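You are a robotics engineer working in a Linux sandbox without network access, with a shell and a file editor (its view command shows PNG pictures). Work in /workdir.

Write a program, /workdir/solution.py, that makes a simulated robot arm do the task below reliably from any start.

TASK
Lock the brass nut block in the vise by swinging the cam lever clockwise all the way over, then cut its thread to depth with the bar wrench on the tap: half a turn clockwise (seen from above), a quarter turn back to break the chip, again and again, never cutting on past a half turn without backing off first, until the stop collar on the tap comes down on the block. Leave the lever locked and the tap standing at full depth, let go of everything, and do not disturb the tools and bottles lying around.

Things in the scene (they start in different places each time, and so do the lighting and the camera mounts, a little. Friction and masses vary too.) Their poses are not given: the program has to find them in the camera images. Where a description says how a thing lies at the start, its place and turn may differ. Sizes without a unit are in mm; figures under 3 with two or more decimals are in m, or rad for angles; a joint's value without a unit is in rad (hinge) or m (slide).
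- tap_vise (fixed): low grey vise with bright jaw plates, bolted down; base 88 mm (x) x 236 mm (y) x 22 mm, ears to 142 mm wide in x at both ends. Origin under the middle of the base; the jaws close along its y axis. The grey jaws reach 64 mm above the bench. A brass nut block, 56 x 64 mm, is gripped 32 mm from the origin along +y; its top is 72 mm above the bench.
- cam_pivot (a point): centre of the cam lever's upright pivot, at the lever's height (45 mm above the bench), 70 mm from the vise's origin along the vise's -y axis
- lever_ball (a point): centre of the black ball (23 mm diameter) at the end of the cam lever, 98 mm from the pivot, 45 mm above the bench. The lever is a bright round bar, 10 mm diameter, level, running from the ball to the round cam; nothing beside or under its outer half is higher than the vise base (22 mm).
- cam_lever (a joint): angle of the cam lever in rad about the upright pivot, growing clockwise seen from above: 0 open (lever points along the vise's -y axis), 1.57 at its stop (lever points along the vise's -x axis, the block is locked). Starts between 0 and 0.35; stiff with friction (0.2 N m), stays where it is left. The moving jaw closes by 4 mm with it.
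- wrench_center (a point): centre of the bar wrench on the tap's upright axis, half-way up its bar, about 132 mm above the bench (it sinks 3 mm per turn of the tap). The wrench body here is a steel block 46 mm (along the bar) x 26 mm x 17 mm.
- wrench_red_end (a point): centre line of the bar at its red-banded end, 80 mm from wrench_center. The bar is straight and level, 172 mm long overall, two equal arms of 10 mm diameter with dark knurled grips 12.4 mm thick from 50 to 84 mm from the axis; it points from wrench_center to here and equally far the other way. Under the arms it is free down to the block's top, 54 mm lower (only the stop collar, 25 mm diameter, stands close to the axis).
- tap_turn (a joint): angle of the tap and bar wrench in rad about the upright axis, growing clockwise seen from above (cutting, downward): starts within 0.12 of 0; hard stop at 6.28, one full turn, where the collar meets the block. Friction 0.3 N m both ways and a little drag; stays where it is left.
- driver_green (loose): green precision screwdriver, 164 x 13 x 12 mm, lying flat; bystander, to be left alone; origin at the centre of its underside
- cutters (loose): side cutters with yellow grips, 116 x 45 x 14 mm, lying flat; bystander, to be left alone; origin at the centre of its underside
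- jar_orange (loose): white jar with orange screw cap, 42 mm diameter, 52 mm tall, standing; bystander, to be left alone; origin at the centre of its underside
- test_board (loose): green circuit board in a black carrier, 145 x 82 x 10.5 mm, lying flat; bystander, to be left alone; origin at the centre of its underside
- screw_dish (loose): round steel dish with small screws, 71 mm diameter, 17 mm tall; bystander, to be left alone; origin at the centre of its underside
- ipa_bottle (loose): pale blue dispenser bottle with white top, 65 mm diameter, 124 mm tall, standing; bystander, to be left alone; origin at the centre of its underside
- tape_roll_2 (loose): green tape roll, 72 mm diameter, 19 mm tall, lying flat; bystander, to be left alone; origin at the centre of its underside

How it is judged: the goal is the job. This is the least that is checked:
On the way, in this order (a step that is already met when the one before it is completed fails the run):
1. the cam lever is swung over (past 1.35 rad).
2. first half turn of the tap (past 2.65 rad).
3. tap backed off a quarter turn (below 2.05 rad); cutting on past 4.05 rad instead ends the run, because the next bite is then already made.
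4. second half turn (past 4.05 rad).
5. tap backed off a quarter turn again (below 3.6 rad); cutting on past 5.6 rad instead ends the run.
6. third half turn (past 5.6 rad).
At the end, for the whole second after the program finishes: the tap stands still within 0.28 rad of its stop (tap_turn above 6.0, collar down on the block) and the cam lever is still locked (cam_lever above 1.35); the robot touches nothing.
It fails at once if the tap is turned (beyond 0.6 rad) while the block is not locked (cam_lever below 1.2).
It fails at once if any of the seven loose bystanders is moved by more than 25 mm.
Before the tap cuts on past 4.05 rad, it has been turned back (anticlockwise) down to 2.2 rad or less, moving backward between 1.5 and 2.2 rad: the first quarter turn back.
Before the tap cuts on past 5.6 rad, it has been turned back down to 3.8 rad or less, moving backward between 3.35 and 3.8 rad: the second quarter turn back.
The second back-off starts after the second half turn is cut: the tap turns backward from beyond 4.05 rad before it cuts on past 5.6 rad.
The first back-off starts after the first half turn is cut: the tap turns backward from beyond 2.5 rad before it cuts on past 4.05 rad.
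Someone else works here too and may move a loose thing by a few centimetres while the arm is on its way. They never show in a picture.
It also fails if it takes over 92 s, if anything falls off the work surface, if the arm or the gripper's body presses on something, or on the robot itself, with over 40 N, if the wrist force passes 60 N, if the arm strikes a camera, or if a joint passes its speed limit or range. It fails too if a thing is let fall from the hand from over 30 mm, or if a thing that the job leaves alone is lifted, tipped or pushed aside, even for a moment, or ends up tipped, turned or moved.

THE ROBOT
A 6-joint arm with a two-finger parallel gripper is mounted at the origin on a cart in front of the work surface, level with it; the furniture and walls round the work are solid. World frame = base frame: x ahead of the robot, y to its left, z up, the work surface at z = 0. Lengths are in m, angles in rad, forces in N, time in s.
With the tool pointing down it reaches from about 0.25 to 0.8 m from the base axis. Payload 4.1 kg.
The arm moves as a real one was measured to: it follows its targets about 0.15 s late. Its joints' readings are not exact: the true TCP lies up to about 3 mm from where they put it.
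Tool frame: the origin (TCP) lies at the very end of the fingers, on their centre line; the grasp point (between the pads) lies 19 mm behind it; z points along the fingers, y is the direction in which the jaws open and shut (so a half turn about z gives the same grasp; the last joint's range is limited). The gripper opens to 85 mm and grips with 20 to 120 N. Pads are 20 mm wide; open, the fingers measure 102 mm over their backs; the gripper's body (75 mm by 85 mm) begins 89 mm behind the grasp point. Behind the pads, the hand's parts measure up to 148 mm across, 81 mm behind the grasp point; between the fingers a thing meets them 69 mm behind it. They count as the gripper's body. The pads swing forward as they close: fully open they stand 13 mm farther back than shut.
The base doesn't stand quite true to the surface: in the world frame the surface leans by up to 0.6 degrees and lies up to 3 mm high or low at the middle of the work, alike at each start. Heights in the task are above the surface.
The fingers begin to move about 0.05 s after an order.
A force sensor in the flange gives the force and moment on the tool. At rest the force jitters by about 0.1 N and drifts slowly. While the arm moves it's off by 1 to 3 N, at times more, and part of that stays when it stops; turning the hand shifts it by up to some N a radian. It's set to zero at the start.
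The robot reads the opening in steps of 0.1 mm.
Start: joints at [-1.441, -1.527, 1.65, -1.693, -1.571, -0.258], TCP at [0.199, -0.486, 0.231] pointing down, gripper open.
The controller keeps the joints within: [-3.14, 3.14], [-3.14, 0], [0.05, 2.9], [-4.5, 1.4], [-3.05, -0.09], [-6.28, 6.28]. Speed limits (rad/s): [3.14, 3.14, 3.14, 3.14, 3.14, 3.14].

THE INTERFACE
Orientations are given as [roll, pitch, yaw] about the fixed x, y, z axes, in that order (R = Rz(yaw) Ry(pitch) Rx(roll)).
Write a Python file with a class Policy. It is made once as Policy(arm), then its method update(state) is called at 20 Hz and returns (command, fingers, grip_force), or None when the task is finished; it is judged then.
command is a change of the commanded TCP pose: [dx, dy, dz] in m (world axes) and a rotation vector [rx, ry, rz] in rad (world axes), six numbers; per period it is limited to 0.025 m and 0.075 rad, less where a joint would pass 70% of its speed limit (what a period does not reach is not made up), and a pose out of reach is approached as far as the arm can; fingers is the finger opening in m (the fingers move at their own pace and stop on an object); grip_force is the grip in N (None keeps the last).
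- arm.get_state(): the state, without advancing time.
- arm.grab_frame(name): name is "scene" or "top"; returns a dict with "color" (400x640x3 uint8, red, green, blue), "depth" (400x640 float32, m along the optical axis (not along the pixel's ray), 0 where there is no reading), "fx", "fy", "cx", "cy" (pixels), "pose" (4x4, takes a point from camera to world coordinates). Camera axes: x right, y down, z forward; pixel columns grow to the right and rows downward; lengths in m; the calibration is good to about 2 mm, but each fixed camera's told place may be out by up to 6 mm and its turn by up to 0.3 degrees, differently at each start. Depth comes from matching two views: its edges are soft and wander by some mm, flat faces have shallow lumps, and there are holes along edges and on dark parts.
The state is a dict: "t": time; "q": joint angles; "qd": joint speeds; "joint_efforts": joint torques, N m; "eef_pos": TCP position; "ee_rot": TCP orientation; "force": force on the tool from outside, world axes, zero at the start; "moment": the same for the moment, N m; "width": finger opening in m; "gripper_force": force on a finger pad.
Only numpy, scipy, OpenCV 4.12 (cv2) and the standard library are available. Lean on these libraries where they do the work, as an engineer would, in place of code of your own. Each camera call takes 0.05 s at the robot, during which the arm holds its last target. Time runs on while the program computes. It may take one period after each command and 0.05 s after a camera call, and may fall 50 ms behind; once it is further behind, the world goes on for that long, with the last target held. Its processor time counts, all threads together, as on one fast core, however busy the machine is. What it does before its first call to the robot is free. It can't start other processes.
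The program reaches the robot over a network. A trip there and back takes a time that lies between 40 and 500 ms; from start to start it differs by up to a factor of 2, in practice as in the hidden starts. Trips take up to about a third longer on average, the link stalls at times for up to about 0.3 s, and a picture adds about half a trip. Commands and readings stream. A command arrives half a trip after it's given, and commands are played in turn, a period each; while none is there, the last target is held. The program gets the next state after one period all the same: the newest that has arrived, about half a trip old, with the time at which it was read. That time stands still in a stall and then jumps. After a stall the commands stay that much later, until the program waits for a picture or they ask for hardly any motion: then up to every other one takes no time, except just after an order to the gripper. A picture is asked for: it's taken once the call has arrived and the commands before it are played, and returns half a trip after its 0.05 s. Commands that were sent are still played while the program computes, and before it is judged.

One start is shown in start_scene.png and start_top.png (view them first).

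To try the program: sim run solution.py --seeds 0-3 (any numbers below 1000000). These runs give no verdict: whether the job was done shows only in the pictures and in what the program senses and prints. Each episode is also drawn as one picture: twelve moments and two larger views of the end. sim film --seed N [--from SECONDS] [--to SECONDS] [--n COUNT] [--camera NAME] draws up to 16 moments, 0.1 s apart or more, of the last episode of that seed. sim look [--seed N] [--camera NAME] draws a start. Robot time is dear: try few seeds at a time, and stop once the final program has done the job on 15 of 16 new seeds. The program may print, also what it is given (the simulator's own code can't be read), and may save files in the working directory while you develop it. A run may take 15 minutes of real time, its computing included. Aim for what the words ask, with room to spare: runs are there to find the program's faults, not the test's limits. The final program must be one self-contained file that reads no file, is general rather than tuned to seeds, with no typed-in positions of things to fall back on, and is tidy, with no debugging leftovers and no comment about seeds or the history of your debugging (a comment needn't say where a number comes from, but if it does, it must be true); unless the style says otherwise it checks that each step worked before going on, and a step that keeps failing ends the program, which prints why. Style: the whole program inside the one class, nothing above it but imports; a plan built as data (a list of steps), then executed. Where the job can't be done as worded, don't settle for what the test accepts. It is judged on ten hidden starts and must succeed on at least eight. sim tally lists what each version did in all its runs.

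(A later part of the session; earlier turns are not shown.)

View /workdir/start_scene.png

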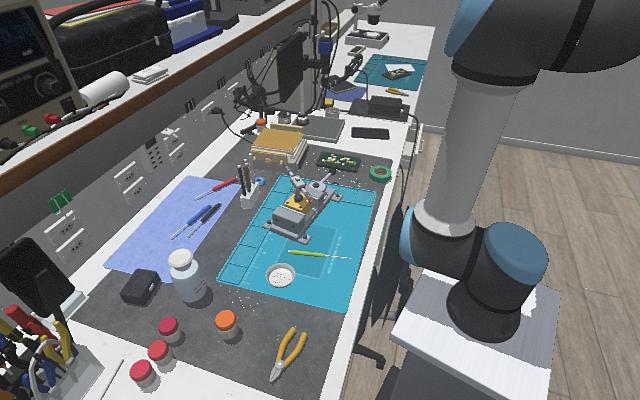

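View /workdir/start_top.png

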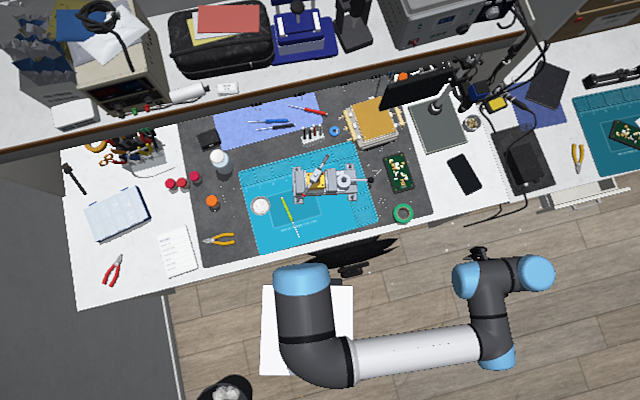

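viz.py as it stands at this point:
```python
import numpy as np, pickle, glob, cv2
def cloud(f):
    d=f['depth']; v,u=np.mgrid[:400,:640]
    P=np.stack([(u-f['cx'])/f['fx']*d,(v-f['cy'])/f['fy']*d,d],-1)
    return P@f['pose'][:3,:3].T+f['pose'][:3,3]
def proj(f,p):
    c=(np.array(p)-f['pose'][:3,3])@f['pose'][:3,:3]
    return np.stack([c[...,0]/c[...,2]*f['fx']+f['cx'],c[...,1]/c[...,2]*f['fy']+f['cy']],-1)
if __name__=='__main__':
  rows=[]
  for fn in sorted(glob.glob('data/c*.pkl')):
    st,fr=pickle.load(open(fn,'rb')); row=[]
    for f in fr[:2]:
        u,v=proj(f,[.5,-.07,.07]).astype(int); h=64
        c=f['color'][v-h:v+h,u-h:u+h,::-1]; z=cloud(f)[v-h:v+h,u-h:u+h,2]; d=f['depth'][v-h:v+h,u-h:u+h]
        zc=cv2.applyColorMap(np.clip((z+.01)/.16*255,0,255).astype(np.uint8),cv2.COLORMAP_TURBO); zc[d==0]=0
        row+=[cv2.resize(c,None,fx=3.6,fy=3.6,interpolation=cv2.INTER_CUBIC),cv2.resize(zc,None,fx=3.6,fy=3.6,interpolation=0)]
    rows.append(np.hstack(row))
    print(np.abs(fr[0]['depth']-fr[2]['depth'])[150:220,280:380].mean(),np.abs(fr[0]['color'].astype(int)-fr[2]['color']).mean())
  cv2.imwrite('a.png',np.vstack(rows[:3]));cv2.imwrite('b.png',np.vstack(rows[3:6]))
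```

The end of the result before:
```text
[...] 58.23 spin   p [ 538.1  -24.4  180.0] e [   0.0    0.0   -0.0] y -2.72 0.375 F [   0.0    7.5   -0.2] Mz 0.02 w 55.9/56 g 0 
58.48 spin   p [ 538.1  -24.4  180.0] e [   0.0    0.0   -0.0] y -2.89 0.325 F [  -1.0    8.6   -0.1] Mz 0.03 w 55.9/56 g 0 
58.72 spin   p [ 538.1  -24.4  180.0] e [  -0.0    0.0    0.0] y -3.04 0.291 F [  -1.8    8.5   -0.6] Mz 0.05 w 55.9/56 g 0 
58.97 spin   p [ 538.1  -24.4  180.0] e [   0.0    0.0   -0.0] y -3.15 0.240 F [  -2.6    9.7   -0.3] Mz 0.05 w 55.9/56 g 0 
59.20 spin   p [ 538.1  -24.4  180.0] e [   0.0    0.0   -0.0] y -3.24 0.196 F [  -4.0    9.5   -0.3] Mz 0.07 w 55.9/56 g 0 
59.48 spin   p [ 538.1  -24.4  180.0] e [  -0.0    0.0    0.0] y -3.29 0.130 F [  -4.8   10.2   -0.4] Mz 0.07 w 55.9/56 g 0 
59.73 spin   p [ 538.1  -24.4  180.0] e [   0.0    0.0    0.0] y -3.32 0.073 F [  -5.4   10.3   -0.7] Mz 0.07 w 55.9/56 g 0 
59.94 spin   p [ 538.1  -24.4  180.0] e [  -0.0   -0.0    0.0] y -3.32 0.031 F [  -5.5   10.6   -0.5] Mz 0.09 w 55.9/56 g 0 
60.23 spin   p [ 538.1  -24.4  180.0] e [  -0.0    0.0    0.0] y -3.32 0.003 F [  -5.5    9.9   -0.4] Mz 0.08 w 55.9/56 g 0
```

View /workdir/pics/film_7_0.png

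```bash
cd /workdir; sim film --seed 0 --from 6 --to 13 --n 8; cat > v3.py <<'E'
from viz import *
fs=sorted(glob.glob('data/c*.pkl'))
st,fr=pickle.load(open(fs[3],'rb'))
rows=[]
for f in fr[:2]:
    row=[]
    for z in (.005,.045,.085):
        X,Y=np.meshgrid(np.arange(.8,.5,-.0005),np.arange(-.05,-.35,-.0005),indexing='ij')
        uv=proj(f,np.stack([X,Y,X*0+z],-1)).astype(np.float32)
        im=cv2.remap(f['color'][...,::-1].copy(),uv[...,0],uv[...,1],cv2.INTER_CUBIC)
        im[::100]=(0,0,255);im[:,::100]=(0,0,255)
        row.append(im)
    rows.append(np.hstack(row))
cv2.imwrite('b.png',np.vstack(rows))
E
python3 v3.py
```

View /workdir/b.png

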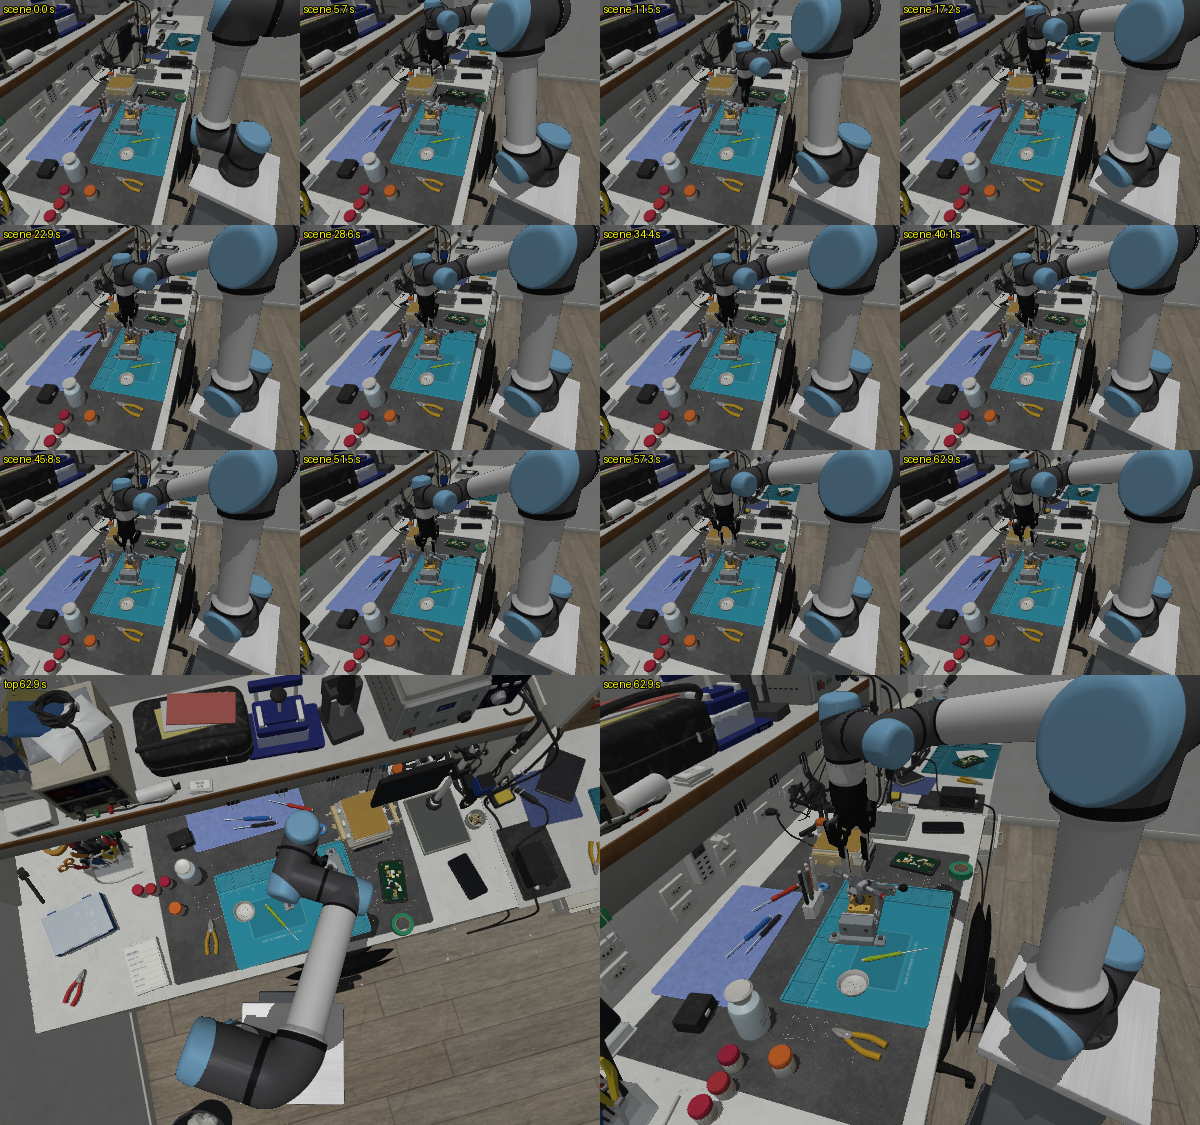

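```text
picture: /workdir/pics/part_0_0.png
```

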